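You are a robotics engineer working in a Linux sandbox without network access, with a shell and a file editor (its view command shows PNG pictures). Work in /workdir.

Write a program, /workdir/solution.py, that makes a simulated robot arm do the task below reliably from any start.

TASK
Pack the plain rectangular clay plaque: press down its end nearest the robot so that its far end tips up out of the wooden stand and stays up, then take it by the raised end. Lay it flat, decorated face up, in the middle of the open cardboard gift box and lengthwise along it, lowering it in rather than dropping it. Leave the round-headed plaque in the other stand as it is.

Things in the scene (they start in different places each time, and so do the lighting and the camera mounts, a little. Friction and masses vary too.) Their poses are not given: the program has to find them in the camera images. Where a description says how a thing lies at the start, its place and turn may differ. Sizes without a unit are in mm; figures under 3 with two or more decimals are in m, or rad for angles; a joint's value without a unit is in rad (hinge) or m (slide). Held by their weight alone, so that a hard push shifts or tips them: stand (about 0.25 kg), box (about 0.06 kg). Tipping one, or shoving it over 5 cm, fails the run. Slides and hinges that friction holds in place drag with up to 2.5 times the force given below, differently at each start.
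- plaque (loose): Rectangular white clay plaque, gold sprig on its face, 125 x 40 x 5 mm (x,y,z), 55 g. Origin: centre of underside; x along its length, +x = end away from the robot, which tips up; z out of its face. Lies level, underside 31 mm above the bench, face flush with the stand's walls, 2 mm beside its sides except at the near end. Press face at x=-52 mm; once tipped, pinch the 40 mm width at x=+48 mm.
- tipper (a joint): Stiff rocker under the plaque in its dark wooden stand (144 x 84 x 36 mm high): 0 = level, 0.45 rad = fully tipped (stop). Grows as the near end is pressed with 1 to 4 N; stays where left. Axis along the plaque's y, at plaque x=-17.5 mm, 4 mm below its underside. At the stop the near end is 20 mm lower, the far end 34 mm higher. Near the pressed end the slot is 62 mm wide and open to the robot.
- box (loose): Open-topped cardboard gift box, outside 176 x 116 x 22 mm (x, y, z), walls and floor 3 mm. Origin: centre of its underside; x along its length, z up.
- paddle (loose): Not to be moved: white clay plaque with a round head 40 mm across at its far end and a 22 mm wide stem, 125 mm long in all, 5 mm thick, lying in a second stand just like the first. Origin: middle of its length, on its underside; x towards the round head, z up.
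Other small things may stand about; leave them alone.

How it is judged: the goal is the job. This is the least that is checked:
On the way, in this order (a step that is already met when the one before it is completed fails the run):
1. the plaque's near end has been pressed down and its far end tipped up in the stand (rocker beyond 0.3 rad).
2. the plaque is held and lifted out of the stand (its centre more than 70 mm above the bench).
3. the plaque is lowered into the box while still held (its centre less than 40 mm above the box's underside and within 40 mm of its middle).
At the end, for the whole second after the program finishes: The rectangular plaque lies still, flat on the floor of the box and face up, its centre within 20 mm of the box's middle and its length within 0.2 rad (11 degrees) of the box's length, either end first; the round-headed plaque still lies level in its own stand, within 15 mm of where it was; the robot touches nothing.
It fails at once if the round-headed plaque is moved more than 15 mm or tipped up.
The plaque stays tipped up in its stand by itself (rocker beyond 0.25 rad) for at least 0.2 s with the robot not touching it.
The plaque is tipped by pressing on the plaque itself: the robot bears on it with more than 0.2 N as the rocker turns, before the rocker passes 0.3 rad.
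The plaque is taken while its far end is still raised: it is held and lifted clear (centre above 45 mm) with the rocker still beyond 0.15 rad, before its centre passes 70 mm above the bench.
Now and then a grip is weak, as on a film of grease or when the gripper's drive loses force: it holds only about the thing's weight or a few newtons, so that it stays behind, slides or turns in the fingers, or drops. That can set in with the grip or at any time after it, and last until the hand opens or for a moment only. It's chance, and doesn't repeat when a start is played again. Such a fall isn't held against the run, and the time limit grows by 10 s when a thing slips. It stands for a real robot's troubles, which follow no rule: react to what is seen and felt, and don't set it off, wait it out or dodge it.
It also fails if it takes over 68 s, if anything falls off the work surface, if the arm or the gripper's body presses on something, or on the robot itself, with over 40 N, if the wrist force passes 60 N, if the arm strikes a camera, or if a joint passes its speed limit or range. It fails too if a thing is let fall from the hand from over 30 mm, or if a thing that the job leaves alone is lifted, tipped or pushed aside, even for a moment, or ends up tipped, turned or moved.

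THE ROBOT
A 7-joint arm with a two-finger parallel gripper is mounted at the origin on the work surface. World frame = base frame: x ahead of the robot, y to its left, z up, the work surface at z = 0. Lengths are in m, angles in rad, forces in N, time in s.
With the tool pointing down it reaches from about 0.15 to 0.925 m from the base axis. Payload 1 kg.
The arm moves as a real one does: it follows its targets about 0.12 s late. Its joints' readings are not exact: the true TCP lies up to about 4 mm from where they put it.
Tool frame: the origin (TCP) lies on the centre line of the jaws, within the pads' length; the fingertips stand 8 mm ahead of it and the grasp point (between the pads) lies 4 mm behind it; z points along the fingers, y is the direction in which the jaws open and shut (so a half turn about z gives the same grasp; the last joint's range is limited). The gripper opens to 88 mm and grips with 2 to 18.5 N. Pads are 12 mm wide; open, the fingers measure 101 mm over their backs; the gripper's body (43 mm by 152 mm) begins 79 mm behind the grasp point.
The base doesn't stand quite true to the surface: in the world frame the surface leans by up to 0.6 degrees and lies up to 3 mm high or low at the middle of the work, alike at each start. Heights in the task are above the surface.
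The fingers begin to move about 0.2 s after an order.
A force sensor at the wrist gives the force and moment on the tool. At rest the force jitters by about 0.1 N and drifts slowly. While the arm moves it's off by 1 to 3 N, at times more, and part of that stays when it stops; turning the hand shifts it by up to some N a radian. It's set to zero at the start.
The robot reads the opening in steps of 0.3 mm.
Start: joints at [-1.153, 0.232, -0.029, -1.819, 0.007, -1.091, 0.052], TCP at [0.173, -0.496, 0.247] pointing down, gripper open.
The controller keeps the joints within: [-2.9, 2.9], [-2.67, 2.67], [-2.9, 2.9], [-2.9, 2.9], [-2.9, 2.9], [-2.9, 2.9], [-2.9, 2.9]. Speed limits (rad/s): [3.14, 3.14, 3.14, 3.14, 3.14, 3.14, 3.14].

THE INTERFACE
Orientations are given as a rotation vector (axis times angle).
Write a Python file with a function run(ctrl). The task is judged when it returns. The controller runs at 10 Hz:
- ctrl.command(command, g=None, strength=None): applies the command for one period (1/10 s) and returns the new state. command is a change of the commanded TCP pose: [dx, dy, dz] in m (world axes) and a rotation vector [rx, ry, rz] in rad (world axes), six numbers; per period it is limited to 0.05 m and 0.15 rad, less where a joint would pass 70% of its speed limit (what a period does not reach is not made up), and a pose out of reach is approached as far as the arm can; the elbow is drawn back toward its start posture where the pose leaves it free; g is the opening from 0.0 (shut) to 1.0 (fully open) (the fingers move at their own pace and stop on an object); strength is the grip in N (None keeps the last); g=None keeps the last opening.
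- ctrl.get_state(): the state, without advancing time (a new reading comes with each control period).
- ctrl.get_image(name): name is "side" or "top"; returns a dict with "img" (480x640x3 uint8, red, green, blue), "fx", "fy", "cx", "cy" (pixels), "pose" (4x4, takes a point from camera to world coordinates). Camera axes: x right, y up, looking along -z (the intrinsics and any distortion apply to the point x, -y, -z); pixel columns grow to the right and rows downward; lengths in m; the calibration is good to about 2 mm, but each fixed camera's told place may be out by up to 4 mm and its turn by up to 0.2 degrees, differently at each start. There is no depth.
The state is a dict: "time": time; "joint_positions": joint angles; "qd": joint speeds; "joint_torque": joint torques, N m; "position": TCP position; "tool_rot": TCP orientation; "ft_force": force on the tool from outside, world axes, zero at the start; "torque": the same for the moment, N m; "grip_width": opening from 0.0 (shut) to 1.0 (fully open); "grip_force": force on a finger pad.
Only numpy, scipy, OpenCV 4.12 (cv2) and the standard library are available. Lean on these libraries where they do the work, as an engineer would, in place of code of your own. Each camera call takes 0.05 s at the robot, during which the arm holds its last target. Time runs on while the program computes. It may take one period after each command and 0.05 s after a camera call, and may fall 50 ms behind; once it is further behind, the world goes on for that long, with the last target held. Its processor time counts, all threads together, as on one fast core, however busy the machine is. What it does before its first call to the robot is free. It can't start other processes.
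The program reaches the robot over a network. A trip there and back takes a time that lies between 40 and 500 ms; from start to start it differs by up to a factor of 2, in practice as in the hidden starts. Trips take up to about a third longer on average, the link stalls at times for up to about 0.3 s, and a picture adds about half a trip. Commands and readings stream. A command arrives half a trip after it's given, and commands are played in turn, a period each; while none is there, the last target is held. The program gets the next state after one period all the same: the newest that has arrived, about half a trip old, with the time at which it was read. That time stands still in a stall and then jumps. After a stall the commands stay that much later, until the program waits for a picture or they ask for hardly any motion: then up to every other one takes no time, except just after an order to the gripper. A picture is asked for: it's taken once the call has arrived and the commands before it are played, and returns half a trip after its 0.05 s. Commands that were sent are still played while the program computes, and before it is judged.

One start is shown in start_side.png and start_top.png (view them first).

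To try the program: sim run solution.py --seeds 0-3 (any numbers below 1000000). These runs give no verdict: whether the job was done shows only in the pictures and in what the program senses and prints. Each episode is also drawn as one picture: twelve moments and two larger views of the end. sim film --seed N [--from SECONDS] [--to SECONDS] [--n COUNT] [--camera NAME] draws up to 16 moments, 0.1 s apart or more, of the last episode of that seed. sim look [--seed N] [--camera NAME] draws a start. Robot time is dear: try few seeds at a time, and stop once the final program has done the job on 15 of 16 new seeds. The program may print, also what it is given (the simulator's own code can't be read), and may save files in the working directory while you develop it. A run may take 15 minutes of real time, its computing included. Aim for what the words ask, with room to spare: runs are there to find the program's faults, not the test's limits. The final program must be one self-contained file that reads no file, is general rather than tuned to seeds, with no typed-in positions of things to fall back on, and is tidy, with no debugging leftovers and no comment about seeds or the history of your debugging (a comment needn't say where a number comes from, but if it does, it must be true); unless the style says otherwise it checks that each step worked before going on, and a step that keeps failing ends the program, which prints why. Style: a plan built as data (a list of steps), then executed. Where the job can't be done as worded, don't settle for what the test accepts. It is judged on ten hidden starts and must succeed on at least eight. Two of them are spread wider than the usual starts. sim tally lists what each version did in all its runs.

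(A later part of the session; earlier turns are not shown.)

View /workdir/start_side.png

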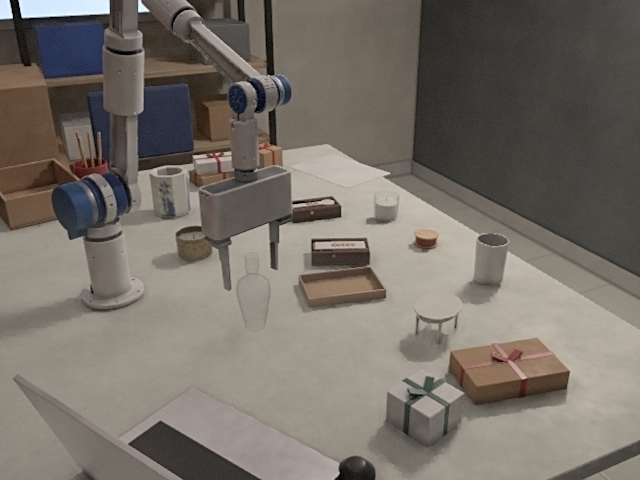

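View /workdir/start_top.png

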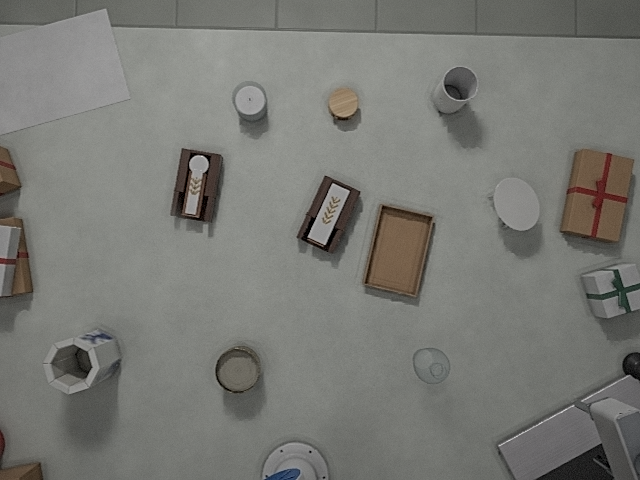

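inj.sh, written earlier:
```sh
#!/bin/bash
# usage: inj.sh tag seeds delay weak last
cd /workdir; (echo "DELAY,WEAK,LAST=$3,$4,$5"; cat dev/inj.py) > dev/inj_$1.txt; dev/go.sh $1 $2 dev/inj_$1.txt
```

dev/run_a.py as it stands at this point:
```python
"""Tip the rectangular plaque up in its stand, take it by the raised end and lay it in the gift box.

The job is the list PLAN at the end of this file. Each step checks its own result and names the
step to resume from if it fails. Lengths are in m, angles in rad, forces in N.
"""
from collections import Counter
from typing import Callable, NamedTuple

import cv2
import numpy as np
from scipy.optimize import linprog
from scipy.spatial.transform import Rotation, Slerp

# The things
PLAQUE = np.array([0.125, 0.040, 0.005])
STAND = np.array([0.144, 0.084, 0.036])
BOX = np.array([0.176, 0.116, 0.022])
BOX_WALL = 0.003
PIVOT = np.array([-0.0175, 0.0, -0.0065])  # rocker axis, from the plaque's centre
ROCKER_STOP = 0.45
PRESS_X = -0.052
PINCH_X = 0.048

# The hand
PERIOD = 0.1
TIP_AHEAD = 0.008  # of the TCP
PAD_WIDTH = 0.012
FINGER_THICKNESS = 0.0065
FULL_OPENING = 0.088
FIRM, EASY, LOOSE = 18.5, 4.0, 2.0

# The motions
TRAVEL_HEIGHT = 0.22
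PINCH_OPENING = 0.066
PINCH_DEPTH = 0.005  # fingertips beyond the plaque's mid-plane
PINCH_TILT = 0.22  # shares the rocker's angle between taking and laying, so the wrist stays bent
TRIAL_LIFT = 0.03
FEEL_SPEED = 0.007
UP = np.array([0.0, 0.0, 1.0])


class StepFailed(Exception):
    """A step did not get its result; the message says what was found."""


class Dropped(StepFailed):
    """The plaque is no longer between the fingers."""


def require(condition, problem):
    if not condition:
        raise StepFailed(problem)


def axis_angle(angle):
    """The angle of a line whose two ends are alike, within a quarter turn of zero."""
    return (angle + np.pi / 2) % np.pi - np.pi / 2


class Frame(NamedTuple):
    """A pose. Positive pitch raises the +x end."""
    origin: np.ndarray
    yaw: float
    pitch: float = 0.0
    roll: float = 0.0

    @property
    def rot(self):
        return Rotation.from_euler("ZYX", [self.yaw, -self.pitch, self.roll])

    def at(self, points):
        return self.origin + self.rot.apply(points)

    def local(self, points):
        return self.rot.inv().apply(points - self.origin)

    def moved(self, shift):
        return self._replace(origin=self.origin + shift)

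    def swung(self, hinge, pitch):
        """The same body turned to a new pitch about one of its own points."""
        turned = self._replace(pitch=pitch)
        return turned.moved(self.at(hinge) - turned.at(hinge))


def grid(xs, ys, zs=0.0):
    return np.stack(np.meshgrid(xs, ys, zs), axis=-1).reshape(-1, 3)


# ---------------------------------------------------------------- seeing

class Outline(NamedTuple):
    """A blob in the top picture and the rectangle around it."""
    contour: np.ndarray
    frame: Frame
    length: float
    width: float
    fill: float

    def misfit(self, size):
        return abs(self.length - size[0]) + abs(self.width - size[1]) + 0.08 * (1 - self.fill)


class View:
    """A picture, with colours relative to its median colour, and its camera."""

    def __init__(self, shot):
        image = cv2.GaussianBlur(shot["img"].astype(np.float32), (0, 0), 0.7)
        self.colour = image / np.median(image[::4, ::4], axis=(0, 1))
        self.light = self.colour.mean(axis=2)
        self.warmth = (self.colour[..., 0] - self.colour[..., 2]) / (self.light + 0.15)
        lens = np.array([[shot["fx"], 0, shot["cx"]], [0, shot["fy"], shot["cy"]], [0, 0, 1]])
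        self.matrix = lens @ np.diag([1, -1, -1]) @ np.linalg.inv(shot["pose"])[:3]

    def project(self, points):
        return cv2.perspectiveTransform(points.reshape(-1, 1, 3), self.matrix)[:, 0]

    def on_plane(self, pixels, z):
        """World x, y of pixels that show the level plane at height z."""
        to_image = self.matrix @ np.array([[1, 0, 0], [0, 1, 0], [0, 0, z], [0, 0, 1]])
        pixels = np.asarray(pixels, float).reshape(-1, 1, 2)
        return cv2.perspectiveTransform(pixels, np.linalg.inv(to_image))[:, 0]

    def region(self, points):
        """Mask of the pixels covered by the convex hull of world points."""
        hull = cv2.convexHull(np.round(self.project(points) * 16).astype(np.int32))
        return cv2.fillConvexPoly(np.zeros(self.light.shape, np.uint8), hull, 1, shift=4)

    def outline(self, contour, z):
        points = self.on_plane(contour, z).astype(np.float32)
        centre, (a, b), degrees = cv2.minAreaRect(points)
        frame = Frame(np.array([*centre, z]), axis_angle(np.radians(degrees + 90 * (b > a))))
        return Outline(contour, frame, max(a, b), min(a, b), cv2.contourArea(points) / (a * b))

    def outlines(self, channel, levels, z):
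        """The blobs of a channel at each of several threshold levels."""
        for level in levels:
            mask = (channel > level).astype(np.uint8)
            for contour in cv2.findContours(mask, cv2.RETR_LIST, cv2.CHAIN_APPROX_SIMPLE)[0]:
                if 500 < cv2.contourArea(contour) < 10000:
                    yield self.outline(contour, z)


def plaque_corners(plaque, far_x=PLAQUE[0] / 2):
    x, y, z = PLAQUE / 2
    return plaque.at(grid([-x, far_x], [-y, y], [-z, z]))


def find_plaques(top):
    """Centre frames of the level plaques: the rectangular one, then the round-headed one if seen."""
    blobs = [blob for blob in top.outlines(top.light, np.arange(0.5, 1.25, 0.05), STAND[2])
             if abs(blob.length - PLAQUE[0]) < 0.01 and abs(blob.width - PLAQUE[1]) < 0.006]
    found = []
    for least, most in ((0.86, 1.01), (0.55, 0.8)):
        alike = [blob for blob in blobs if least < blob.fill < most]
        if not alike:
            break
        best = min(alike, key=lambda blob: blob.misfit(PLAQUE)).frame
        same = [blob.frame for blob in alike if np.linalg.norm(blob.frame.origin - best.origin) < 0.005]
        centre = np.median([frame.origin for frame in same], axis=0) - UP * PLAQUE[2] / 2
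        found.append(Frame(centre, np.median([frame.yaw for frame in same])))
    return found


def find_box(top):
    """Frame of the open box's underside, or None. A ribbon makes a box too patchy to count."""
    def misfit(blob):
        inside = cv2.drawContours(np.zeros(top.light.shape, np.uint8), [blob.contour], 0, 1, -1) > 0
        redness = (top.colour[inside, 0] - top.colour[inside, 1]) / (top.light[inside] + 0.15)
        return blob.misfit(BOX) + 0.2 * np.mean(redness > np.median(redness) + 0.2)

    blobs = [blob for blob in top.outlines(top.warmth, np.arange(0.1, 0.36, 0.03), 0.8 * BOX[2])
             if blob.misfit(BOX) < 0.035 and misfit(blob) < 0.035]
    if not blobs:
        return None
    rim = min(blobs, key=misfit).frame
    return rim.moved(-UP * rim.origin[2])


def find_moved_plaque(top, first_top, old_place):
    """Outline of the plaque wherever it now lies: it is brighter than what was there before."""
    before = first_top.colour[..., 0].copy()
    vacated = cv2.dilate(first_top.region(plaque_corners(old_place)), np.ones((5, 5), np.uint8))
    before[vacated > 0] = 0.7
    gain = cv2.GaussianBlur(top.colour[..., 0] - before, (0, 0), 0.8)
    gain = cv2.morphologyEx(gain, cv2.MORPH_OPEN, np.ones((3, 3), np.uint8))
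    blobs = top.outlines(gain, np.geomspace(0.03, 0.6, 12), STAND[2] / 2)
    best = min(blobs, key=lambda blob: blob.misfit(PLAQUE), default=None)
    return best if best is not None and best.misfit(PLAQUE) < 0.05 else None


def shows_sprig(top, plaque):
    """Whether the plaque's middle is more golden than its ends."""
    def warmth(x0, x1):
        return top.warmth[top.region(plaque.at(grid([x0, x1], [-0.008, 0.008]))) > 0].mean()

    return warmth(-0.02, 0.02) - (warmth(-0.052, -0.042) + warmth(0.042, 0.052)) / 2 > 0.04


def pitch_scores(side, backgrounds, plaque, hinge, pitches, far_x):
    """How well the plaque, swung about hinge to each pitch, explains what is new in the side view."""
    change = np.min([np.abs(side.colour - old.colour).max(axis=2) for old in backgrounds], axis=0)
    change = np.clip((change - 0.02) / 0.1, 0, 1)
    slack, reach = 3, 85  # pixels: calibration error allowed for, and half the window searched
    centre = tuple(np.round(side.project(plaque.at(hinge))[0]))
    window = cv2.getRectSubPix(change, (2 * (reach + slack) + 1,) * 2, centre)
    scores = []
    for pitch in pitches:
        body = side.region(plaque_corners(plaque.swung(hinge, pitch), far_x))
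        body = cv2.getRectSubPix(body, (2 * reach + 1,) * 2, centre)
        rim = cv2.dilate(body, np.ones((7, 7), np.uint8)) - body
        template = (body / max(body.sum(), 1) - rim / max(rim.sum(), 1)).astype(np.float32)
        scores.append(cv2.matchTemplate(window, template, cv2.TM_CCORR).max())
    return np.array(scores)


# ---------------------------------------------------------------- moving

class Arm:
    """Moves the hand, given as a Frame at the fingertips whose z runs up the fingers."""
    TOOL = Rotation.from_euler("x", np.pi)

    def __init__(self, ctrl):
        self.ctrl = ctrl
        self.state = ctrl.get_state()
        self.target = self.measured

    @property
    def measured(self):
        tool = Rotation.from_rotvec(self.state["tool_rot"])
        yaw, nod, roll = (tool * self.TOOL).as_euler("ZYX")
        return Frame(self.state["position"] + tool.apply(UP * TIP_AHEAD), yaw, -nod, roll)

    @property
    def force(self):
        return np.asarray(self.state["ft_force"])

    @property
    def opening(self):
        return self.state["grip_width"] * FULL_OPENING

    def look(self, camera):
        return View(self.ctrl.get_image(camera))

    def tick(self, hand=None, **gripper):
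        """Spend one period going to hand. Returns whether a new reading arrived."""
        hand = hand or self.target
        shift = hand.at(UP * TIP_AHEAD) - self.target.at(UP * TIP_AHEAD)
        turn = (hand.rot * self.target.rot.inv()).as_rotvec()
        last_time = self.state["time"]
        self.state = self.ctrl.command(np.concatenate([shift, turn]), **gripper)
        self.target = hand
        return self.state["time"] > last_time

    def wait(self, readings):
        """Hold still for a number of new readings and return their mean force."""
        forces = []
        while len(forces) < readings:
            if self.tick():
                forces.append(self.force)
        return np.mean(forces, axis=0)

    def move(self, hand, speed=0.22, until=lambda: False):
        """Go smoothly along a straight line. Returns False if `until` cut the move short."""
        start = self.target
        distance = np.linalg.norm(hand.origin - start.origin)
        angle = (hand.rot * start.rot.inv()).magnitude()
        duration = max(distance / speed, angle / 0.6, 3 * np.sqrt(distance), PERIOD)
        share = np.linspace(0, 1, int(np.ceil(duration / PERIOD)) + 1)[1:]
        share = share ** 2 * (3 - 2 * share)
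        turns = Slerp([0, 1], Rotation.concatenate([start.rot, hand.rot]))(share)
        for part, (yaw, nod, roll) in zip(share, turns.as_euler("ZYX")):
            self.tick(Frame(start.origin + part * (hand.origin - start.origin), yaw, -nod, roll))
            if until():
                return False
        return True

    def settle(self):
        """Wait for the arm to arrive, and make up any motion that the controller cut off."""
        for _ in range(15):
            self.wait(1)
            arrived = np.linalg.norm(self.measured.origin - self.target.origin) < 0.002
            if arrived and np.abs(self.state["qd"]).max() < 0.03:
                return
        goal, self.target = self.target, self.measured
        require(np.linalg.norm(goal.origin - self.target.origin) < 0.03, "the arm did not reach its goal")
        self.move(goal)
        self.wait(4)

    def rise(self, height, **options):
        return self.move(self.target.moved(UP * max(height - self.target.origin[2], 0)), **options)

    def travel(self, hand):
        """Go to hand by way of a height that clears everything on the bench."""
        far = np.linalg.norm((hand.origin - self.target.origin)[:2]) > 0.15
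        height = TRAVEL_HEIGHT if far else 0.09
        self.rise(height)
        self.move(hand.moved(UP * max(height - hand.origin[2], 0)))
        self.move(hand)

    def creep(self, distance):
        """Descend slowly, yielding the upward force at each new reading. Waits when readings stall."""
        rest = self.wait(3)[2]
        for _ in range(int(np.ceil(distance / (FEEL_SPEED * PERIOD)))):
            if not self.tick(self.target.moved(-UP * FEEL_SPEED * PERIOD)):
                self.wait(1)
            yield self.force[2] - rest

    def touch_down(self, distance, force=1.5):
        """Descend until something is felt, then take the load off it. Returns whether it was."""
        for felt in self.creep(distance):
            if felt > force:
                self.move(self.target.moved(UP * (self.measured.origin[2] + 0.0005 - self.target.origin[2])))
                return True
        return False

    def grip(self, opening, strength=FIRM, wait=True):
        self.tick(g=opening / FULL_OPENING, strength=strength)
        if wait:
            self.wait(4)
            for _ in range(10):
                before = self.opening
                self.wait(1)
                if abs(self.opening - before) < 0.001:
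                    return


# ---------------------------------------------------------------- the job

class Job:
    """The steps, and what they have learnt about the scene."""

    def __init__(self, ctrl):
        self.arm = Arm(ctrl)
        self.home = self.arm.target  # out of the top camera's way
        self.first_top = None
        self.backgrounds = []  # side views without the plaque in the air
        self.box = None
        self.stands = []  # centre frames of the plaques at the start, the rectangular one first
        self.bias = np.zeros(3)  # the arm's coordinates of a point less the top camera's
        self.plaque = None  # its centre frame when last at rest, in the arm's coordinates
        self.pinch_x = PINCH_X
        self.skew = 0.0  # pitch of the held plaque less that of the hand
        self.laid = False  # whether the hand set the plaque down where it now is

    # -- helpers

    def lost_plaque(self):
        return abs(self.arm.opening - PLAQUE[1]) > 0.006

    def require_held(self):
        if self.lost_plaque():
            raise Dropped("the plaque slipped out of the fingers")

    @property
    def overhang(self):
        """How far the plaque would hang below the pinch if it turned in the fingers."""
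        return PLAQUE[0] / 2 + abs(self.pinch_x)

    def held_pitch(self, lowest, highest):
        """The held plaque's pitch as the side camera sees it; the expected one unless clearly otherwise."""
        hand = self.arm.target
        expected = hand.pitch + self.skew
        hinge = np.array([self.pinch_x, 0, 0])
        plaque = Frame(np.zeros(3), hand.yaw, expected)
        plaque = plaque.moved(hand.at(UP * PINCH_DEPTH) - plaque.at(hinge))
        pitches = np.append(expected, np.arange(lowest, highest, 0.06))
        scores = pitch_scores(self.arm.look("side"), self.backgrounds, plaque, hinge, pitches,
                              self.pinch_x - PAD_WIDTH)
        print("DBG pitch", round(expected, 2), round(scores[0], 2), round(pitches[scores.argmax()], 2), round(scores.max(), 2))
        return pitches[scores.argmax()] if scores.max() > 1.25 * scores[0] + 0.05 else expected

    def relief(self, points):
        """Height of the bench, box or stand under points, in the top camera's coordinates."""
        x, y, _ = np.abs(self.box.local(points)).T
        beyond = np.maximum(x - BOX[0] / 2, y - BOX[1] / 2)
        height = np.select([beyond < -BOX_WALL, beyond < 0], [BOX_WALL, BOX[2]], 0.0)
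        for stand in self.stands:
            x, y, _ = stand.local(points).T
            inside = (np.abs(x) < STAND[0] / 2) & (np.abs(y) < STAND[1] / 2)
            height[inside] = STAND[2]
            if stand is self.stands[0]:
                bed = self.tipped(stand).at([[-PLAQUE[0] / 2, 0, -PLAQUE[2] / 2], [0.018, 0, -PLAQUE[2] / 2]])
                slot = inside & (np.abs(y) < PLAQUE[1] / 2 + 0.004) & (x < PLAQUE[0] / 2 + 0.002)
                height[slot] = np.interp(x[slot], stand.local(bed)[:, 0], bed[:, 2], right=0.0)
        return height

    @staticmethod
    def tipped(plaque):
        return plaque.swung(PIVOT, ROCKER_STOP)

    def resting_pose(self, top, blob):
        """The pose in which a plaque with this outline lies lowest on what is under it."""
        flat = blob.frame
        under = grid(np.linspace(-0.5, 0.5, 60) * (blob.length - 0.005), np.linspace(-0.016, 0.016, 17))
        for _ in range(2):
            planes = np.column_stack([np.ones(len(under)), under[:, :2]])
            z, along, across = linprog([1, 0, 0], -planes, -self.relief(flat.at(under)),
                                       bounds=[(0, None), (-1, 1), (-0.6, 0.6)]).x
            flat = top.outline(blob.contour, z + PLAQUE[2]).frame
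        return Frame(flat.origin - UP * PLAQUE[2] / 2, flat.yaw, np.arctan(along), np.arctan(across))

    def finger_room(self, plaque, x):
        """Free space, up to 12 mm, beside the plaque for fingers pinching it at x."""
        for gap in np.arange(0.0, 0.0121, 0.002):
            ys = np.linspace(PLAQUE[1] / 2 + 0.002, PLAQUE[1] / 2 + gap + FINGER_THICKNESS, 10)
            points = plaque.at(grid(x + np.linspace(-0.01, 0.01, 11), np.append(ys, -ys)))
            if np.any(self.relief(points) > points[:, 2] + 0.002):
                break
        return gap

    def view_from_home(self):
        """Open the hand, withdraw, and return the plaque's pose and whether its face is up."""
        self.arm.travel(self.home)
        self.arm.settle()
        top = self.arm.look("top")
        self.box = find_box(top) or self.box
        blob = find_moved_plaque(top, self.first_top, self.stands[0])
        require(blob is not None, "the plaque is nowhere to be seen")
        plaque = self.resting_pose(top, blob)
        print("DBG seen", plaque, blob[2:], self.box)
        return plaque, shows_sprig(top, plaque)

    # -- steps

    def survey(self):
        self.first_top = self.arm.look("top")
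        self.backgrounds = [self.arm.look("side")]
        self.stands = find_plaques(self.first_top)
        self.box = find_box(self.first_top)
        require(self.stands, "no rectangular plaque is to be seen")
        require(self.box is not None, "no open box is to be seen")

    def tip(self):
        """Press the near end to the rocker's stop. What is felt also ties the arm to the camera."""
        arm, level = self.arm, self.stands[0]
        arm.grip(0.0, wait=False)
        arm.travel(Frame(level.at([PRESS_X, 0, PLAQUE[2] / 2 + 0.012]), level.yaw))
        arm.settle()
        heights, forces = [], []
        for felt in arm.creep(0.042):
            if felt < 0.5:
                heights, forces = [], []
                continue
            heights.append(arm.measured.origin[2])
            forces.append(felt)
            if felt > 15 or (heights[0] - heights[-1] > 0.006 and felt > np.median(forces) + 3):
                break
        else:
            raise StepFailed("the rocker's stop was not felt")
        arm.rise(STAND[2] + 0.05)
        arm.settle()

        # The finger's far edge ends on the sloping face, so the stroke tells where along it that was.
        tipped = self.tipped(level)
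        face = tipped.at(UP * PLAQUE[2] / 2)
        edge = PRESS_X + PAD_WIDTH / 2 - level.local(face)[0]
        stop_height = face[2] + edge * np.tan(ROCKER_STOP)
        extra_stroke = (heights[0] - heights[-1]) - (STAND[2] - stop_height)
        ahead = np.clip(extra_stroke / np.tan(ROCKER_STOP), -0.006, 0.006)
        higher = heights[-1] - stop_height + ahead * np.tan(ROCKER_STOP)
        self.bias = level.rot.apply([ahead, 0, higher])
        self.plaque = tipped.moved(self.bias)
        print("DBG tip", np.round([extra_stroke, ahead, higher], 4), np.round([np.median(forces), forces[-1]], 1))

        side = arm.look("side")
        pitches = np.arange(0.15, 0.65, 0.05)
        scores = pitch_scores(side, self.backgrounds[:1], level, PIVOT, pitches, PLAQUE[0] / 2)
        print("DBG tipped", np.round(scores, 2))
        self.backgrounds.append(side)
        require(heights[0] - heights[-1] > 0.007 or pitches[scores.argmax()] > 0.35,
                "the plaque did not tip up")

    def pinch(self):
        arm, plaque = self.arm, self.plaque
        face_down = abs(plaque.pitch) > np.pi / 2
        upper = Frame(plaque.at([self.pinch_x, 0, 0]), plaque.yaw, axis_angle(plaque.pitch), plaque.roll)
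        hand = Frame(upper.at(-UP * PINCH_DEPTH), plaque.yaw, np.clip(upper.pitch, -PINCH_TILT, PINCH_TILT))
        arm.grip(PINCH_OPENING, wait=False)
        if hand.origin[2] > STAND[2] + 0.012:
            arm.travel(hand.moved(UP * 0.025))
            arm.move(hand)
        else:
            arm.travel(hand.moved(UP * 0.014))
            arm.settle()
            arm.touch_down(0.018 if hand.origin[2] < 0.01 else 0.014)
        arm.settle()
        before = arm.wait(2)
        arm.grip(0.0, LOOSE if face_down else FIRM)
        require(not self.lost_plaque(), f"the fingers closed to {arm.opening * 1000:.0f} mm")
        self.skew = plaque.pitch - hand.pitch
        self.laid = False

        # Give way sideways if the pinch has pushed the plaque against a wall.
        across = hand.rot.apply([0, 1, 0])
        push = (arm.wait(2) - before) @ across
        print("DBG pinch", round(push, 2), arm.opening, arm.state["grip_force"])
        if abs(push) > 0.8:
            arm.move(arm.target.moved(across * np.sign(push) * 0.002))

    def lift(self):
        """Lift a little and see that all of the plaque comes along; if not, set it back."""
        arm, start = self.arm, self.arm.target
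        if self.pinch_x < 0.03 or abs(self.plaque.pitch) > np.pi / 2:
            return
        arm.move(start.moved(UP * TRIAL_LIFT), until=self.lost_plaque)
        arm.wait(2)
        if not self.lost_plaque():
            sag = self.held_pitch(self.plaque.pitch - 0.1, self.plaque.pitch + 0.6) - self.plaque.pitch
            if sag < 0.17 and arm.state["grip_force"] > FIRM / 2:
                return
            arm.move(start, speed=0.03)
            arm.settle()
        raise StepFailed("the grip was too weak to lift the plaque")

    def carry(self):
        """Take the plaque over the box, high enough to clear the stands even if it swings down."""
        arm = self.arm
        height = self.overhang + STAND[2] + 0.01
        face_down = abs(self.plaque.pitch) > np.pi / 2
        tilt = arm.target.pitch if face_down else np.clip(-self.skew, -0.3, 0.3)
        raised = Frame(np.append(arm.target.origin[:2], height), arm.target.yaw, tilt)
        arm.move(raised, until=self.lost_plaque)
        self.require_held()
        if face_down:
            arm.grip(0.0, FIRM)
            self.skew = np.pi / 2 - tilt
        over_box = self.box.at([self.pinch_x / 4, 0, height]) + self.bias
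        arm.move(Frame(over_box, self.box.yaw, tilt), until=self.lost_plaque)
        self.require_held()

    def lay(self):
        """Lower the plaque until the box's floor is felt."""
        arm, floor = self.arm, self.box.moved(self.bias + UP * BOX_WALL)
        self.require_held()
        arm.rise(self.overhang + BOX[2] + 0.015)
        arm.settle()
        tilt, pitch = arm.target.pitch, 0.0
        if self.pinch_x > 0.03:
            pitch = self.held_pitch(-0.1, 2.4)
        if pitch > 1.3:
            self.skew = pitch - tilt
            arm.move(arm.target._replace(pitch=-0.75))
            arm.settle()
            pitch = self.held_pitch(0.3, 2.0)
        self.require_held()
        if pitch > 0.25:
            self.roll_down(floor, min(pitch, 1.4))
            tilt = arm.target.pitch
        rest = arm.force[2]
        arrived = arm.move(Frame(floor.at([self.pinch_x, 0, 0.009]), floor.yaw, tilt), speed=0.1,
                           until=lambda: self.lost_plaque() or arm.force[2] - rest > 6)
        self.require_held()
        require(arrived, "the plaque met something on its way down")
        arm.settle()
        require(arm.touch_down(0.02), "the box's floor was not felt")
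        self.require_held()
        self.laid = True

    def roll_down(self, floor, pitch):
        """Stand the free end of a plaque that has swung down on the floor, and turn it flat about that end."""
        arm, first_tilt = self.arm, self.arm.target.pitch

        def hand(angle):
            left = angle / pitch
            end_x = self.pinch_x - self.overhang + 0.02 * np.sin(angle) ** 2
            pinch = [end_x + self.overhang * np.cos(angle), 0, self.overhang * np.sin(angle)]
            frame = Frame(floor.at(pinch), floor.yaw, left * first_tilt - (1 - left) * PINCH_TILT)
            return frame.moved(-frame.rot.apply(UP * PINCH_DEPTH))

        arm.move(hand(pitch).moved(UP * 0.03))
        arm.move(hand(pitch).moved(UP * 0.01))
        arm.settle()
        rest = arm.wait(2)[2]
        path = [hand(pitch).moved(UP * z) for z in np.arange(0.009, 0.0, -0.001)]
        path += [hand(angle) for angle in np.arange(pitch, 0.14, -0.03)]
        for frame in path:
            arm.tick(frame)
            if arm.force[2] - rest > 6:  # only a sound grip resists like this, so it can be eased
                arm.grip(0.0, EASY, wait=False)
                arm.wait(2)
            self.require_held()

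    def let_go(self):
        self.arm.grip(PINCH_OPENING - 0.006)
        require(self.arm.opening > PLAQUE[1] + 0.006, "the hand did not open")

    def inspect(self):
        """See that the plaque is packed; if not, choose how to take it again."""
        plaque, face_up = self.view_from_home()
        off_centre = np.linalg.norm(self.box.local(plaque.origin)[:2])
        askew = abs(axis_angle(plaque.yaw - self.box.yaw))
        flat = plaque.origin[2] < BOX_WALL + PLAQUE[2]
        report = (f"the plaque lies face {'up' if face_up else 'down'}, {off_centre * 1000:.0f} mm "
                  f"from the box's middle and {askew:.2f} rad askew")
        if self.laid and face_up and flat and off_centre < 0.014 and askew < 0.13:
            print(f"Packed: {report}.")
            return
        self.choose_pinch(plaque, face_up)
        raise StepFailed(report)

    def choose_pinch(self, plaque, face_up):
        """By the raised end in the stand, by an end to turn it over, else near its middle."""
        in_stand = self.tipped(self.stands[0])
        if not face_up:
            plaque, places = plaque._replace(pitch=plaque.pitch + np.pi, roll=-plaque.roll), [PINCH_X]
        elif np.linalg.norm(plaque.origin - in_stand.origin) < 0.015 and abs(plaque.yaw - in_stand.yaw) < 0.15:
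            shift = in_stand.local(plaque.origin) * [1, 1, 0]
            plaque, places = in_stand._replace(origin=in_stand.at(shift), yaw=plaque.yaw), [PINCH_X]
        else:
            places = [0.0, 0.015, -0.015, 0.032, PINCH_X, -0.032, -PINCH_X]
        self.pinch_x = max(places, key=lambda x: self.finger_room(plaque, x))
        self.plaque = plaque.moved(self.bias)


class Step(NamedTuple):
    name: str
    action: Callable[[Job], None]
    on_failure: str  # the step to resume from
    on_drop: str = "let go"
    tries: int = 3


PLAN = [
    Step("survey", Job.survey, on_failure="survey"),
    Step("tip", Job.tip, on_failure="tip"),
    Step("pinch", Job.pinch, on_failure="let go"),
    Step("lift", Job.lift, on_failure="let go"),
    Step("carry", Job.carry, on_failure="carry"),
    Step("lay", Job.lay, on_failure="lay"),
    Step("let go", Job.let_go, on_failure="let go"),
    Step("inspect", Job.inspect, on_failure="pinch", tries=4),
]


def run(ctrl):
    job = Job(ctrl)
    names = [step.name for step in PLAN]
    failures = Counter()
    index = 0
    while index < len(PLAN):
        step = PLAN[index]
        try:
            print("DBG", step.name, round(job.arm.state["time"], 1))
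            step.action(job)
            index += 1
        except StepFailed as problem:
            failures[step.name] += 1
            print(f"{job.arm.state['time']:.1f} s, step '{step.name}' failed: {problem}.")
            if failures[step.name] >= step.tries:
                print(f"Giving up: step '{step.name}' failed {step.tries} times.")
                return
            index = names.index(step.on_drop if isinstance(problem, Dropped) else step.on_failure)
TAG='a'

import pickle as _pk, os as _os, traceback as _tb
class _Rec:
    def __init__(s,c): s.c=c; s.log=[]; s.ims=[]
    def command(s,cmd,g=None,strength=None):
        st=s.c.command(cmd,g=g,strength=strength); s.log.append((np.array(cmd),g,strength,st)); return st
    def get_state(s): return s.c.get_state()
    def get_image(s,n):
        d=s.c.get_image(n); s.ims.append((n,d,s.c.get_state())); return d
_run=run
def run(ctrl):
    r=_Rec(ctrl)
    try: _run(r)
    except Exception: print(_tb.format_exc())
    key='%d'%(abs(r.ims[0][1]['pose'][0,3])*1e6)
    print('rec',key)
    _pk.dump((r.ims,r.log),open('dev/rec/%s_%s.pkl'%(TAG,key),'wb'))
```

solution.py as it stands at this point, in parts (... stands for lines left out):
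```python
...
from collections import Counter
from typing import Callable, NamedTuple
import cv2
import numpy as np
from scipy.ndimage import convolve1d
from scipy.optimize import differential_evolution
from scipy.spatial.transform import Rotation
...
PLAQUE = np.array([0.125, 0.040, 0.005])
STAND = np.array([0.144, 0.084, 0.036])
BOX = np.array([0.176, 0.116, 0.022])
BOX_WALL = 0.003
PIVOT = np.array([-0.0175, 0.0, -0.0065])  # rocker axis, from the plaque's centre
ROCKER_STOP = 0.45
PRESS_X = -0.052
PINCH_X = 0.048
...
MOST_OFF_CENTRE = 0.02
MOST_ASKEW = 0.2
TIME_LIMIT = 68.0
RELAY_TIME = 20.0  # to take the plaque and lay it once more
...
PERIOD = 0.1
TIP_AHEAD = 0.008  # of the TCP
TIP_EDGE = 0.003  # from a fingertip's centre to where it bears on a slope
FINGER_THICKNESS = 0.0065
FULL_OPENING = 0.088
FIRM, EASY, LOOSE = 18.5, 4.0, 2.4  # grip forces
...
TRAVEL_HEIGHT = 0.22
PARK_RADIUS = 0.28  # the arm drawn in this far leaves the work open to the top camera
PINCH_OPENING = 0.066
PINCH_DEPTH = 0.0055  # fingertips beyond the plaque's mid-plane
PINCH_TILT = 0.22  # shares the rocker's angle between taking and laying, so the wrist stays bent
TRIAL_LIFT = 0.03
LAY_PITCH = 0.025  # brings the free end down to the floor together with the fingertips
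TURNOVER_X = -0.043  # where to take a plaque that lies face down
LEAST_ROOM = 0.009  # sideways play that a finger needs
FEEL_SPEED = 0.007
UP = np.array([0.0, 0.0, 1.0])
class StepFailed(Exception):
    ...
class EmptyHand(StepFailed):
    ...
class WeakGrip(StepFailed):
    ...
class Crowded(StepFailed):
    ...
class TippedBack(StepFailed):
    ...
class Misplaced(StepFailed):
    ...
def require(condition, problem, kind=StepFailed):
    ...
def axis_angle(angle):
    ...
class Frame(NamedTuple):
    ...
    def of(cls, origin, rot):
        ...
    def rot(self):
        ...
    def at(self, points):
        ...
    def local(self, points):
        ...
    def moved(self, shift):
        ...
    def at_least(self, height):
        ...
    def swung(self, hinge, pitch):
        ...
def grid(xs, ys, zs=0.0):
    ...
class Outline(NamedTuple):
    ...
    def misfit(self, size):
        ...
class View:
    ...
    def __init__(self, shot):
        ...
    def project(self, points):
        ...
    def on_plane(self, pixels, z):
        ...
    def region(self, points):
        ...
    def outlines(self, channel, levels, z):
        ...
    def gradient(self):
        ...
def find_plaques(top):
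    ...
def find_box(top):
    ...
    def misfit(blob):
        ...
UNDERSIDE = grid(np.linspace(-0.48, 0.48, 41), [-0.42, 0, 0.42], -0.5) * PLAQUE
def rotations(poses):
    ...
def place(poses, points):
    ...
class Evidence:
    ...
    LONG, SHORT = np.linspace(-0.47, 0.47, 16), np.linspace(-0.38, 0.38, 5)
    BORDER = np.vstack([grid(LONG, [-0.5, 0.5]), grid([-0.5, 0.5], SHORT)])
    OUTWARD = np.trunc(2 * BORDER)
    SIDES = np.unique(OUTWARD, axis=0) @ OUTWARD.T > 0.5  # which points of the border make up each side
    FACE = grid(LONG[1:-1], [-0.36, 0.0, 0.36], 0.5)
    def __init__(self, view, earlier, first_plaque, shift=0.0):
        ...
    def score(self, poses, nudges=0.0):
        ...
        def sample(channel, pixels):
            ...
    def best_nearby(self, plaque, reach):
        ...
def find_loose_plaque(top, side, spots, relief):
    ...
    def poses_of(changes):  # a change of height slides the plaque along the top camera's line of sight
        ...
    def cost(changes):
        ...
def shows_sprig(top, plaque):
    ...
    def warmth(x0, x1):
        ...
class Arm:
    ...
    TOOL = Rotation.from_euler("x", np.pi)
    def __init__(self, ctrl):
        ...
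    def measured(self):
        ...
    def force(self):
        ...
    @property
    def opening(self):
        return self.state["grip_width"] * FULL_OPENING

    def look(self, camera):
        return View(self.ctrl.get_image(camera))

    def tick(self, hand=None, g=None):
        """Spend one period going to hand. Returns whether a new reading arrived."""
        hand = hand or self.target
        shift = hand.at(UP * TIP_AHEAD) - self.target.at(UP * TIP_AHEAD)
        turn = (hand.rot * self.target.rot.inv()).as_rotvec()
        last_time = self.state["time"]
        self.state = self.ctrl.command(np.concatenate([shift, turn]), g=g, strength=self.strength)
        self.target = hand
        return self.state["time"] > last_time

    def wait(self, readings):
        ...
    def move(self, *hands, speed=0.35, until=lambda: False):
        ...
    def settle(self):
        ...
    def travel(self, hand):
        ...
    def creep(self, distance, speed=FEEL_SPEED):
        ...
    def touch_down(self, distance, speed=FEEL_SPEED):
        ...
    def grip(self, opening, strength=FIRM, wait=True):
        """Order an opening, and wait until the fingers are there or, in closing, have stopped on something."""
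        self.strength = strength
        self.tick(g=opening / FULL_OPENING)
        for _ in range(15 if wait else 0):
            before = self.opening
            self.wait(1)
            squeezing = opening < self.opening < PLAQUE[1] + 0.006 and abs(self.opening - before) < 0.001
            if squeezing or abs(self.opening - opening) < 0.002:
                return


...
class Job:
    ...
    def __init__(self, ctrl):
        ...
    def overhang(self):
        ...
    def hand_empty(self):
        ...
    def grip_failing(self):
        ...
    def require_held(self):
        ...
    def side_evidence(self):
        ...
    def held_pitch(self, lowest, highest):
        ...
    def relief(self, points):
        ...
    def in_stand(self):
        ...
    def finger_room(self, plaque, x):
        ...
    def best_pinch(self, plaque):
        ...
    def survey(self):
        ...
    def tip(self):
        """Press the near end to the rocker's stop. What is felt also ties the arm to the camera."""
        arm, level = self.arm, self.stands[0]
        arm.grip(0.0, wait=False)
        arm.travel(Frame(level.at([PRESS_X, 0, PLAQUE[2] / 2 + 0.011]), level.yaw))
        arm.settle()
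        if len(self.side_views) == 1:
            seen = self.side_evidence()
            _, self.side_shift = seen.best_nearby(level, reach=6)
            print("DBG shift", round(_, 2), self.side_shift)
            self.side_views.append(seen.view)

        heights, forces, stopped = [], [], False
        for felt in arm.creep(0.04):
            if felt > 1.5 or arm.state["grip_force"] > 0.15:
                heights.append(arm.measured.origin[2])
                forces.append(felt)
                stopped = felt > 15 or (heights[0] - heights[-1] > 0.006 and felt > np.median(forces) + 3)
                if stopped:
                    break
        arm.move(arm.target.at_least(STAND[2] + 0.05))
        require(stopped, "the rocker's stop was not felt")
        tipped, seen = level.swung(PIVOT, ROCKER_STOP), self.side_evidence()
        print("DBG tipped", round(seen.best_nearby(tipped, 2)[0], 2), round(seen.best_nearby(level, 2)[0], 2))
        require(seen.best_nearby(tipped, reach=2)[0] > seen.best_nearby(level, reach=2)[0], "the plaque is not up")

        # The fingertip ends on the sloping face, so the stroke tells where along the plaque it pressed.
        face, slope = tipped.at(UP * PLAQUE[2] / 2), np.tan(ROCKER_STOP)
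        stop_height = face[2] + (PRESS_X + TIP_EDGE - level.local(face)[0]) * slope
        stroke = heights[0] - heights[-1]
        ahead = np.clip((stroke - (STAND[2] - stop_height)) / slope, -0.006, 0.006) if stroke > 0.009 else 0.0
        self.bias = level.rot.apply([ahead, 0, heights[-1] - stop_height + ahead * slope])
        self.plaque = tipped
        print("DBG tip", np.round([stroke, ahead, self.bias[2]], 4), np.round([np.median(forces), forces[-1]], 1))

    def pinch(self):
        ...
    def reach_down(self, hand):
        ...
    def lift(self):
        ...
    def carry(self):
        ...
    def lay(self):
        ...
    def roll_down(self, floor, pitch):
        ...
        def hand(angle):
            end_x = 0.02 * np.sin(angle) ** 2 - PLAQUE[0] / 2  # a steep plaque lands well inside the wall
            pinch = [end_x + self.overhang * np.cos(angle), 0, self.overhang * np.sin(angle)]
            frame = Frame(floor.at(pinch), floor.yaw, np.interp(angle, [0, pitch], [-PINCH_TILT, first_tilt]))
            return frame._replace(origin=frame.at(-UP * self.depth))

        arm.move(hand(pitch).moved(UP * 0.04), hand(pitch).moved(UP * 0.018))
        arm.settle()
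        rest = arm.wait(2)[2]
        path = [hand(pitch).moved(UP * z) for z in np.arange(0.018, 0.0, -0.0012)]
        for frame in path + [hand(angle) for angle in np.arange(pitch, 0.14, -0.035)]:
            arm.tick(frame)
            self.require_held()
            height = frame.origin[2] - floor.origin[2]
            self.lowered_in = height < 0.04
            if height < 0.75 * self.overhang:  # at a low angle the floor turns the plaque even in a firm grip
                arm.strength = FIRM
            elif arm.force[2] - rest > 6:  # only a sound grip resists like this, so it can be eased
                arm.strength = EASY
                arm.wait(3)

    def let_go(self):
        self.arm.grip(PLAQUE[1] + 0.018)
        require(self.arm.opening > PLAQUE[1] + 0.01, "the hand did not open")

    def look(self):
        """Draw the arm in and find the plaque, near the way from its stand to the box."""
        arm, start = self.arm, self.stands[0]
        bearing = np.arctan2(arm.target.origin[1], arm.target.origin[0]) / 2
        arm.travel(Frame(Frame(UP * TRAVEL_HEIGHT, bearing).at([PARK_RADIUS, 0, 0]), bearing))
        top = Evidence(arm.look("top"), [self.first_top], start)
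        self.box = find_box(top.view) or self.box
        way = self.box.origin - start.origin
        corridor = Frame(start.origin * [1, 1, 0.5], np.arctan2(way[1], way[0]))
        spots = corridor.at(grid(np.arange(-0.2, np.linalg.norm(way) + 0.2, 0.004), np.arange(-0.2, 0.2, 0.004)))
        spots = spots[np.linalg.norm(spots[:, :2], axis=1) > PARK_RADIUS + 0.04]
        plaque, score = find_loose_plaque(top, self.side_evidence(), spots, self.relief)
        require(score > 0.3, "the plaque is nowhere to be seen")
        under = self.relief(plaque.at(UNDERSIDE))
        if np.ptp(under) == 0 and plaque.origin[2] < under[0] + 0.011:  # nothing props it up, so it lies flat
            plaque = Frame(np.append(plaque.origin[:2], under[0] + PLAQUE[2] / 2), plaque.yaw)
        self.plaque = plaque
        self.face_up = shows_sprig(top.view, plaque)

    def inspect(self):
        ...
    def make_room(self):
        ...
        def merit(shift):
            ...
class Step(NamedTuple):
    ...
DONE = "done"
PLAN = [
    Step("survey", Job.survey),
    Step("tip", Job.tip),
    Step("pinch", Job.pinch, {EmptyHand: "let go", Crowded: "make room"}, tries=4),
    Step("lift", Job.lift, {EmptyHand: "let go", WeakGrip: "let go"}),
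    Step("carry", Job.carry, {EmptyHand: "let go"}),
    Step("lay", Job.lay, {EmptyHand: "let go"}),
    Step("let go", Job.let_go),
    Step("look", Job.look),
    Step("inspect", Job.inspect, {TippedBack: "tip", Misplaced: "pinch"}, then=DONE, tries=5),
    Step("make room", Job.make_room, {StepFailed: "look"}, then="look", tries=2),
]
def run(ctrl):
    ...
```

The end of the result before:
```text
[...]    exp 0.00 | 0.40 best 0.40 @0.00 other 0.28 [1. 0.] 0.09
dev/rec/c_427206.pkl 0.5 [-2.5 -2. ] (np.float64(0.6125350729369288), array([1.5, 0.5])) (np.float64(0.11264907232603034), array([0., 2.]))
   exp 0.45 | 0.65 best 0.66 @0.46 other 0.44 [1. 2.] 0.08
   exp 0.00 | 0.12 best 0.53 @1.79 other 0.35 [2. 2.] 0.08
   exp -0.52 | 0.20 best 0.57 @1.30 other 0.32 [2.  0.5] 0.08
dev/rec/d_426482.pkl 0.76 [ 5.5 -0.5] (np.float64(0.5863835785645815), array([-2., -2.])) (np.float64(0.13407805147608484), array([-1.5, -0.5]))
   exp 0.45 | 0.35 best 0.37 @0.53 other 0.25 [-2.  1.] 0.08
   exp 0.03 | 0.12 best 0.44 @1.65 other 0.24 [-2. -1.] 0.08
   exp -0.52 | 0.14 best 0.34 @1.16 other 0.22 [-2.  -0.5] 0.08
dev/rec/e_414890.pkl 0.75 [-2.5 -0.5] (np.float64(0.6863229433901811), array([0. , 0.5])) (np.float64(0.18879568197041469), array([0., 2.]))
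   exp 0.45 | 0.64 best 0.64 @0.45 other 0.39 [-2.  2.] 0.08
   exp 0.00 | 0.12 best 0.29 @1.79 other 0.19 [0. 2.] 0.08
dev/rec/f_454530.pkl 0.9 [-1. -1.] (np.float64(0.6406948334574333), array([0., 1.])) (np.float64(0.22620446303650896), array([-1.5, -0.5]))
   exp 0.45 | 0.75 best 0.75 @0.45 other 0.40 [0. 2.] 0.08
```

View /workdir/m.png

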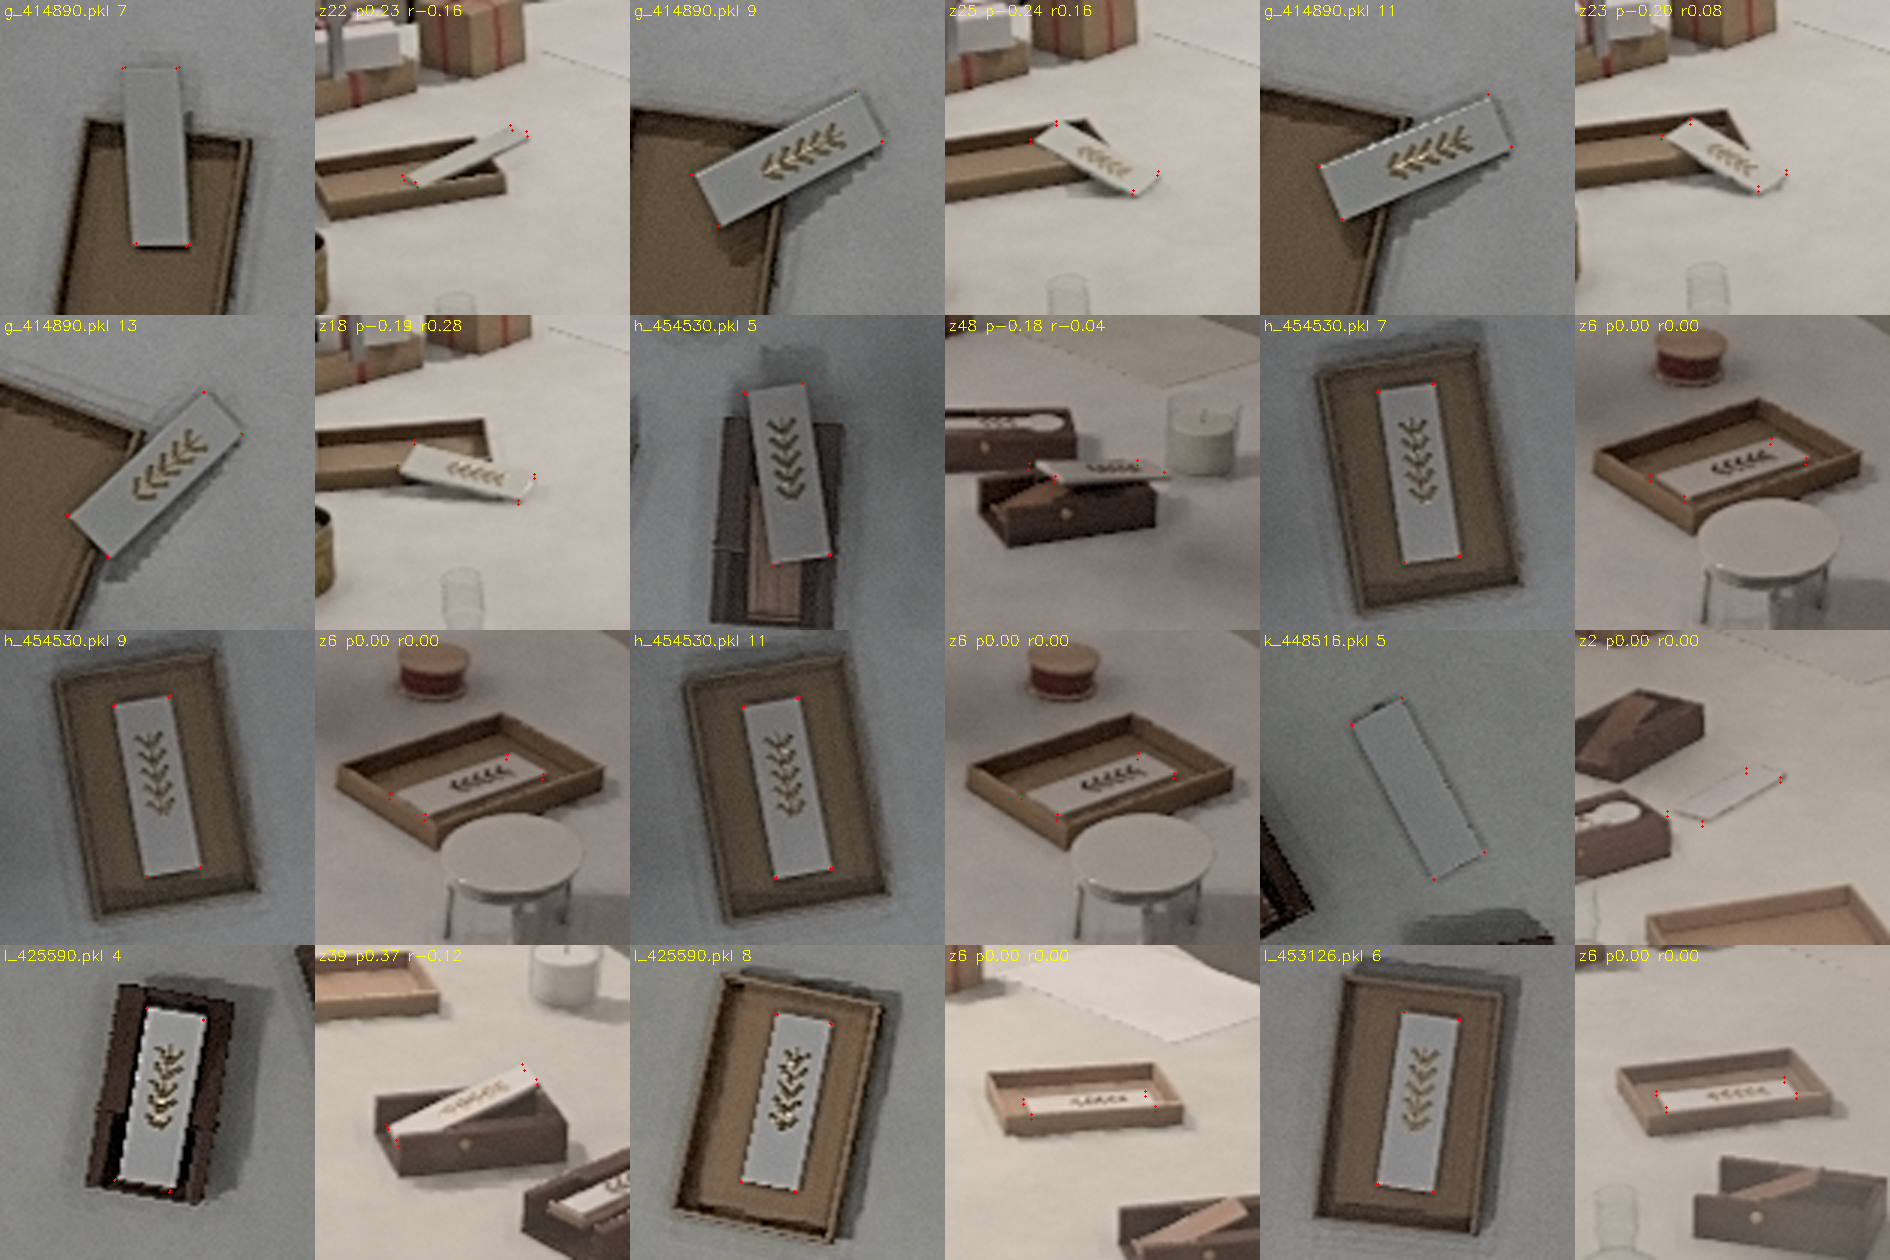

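```bash
cd /workdir; python3 - <<'E'
s=open('solution.py').read()
def rep(a,b):
    global s
    assert s.count(a)==1,(s.count(a),a)
    s=s.replace(a,b)
def between(a,b,new):
    global s
    i=s.index(a);j=s.index(b,i);s=s[:i]+new+s[j:]
rep("def tick(self, hand=None, g=None):","def tick(self, hand=None, **gripper):")
rep("g=g, strength=self.strength)","**gripper)")
rep("self.tick(g=opening / FULL_OPENING)","self.tick(g=opening / FULL_OPENING, strength=strength)")
between("            if height < 0.75 * self.overhang:","    def let_go(",'''            if height < 0.75 * self.overhang:  # at a low angle the floor turns the plaque even in a firm grip
                if arm.strength != FIRM:
                    arm.grip(0.0, FIRM, wait=False)
            elif arm.force[2] - rest > 6:  # only a sound grip resists like this, so it can be eased
                arm.grip(0.0, EASY, wait=False)
                arm.wait(2)

''')
between("        if np.ptp(under) == 0","        self.plaque = plaque\n",'''        if np.ptp(under) == 0 and under[0] <= BOX_WALL and plaque.origin[2] < 0.02:  # nothing props it up
            z = under[0] + PLAQUE[2] / 2
            plaque = Frame(np.append(top.view.on_plane(top.view.project(plaque.origin[None, None]), z), z), plaque.yaw)
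''')
rep('''        require(seen.best_nearby(tipped, reach=2)[0] > seen.best_nearby(level, reach=2)[0], "the plaque is not up")
''','''        looks_up = seen.best_nearby(tipped, reach=2)[0] > 0.9 * seen.best_nearby(level, reach=2)[0]
        require(looks_up, "the plaque's far end is not up")
''')
open('solution.py','w').write(s)
E
dev/inj.sh m 8 2.9 2 99 0.1 & dev/inj.sh n 11 2.8 2 0.15 & dev/inj.sh o 12 3.6 2 99 0.1; wait
```

```text
seed 11: ran (38.01 s, 1.38 s of it while the program computed)
  peaks (forces smoothed over 0.04 s; joint_speed as a share of its limit): {'wrist_N': 9.89, 'joint_speed': 0.38}
  printed:
    DBG survey 0.0
    DBG tip 0.0
    DBG shift 0.76 [ 0.5 -1. ]
    DBG tipped 0.64 0.13
    DBG tip [ 0.0161  0.004  -0.0003] [2.4 5.6]
    DBG pinch 9.7
    DBG pinch 0.048 0.026 0.005 0.15 0.0396 18.3
    DBG lift 13.1
    DBG pitch 0.45 0.5 0.45 0.5
    DBG carry 14.2
    INJECT 15.6 [0.505 0.105 0.166]
    15.9 s, step 'carry' failed: the plaque is not between the fingers.
    DBG let go 15.9
    DBG look 16.6
    DBG fit [ 0.482 -0.044  0.017  1.35   0.     0.   ] [ 0.481 -0.04   0.032  1.32  -0.049 -0.495] [0.63783779] [0.53018831]
    DBG inspect 18.1
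    18.1 s, step 'inspect' failed: the plaque lies face up, 98 mm from the box's middle and 1.31 rad askew.
    DBG pinch 18.1
    DBG pinch 0.0 0.026 0.02 0.1 0.0396 18.4
    DBG lift 27.1
    DBG carry 27.1
    DBG lay 30.0
    DBG let go 33.4
    DBG look 33.9
    DBG fit [ 0.419 -0.118  0.017 -0.05   0.     0.   ] [ 0.42  -0.12   0.007 -0.008  0.003 -0.041] [0.90839225] [0.83929882]
    DBG inspect 35.7
    Packed: the plaque lies face up, 4 mm from the box's middle and 0.01 rad askew.
    rec 424524
seed 11 drawn, picture: /workdir/pics/film_21_11.png
1 run
seed 8: ran (56.19 s, 2.03 s of it while the program computed)
  peaks (forces smoothed over 0.04 s; joint_speed as a share of its limit): {'wrist_N': 12.93, 'joint_speed': 0.42}
  printed:
    DBG survey 0.0
    DBG tip 0.0
    DBG shift 0.78 [-2.  3.]
    DBG tipped 0.85 0.4
    DBG tip [0.0152 0.0021 0.0005] [3.9 7.4]
    DBG pinch 9.9
    DBG pinch 0.048 0.026 0.005 0.23 0.0396 18.4
    DBG lift 13.2
    DBG pitch 0.45 0.7 0.49 0.71
    DBG carry 14.4
    INJECT 15.9 [0.53  0.275 0.167]
    16.6 s, step 'carry' failed: the plaque is not between the fingers.
    DBG let go 16.6
    DBG look 17.3
    DBG fit [0.538 0.093 0.017 0.45  0.    0.   ] [ 0.536  0.093  0.006  0.432  0.004 -0.018] [0.60753571] [0.23878843]
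    DBG inspect 18.9
    18.9 s, step 'inspect' failed: the plaque lies face down, 239 mm from the box's middle and 0.56 rad askew.
    DBG pinch 18.9
    DBG pinch -0.043 0.026 0.0025 -0.3 0.0399 2.4
    DBG lift 25.6
    DBG carry 25.6
    DBG lay 29.6
    DBG pitch 1.94 0.24 2.07 0.33
    DBG pitch 1.1 0.25 1.28 0.37
    36.8 s, step 'lay' failed: the plaque is not between the fingers.
    DBG let go 36.8
    DBG look 37.5
    DBG fit [ 0.434 -0.121  0.017 -0.15   0.     0.   ] [ 0.434 -0.124  0.008 -0.126  0.024  0.013] [0.9117815] [0.7068735]
    DBG inspect 39.3
    39.3 s, step 'inspect' failed: the plaque lies face up, 20 mm from the box's middle and 0.00 rad askew.
    DBG pinch 39.3
    DBG pinch 0.0 0.025 0.0036 0.11 0.0389 18.5
    DBG lift 46.0
    DBG carry 46.0
    DBG lay 47.7
    DBG let go 51.5
    DBG look 52.0
    DBG fit [ 0.453 -0.131  0.017 -0.15   0.     0.   ] [ 0.453 -0.134  0.009 -0.105 -0.008 -0.02 ] [0.89823337] [0.82522762]
    DBG inspect 53.9
    Packed: the plaque lies face up, 3 mm from the box's middle and 0.02 rad askew.
    rec 448516
seed 8 drawn, picture: /workdir/pics/film_19_8.png
1 run
seed 12: stopped at 68.00 s: out of time (68.0 s, 2.41 s of it while the program computed)
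  peaks (forces smoothed over 0.04 s; joint_speed as a share of its limit): {'wrist_N': 13.21, 'joint_speed': 0.45}
  printed:
    DBG survey 0.0
    DBG tip 0.0
    DBG shift 0.89 [-4.  1.]
    DBG tipped 0.65 0.25
    DBG tip [ 0.0151  0.0019 -0.001 ] [4.2 8.6]
    DBG pinch 9.2
    DBG pinch 0.048 0.026 0.005 -0.0 0.0396 18.5
    DBG lift 12.7
    DBG pitch 0.45 0.64 0.45 0.64
    DBG carry 13.8
    INJECT 16.0 [0.458 0.182 0.166]
    16.7 s, step 'carry' failed: the plaque is not between the fingers.
    DBG let go 16.7
    DBG look 17.4
    DBG fit [ 0.376  0.37   0.017 -0.75   0.     0.   ] [ 0.379  0.365  0.028 -0.773  0.182  0.366] [0.95205442] [0.83378649]
    DBG inspect 19.1
    19.1 s, step 'inspect' failed: the plaque lies face down, 10 mm from the box's middle and 0.79 rad askew.
    DBG pinch 19.1
    19.1 s, step 'pinch' failed: there is no room for the fingers.
    DBG make room 19.1
    DBG look 27.6
    DBG fit [ 0.381  0.367  0.017 -0.65   0.     0.   ] [ 0.379  0.365  0.019 -0.718  0.147 -0.176] [0.9545801] [0.87160827]
    DBG inspect 30.0
    30.0 s, step 'inspect' failed: the plaque lies face down, 11 mm from the box's middle and 0.73 rad askew.
    DBG pinch 30.0
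    30.0 s, step 'pinch' failed: there is no room for the fingers.
    DBG make room 30.0
    DBG look 37.2
    DBG fit [ 0.416  0.333  0.017 -0.65   0.     0.   ] [ 0.404  0.344  0.018 -0.679  0.142 -0.133] [0.86477703] [0.82924279]
    DBG inspect 39.6
    39.6 s, step 'inspect' failed: the plaque lies face down, 6 mm from the box's middle and 0.75 rad askew.
    DBG pinch 39.6
    39.6 s, step 'pinch' failed: there is no room for the fingers.
    DBG make room 39.6
    DBG look 47.9
    DBG fit [ 0.44   0.313  0.017 -0.65   0.     0.   ] [ 0.428  0.321  0.021 -0.641  0.164 -0.183] [0.72643612] [0.7838213]
    DBG inspect 50.2
    50.2 s, step 'inspect' failed: the plaque lies face down, 9 mm from the box's middle and 0.75 rad askew.
    DBG pinch 50.2
    DBG pinch -0.043 0.015 0.0086 -0.06 0.0399 2.4
    DBG lift 58.7
    DBG carry 58.7
    DBG lay 62.7
    DBG pitch 1.94 0.19 -0.1 0.28
    DBG let go 66.4
    DBG look 66.9
seed 12 drawn, picture: /workdir/pics/film_20_12.png
1 run
```

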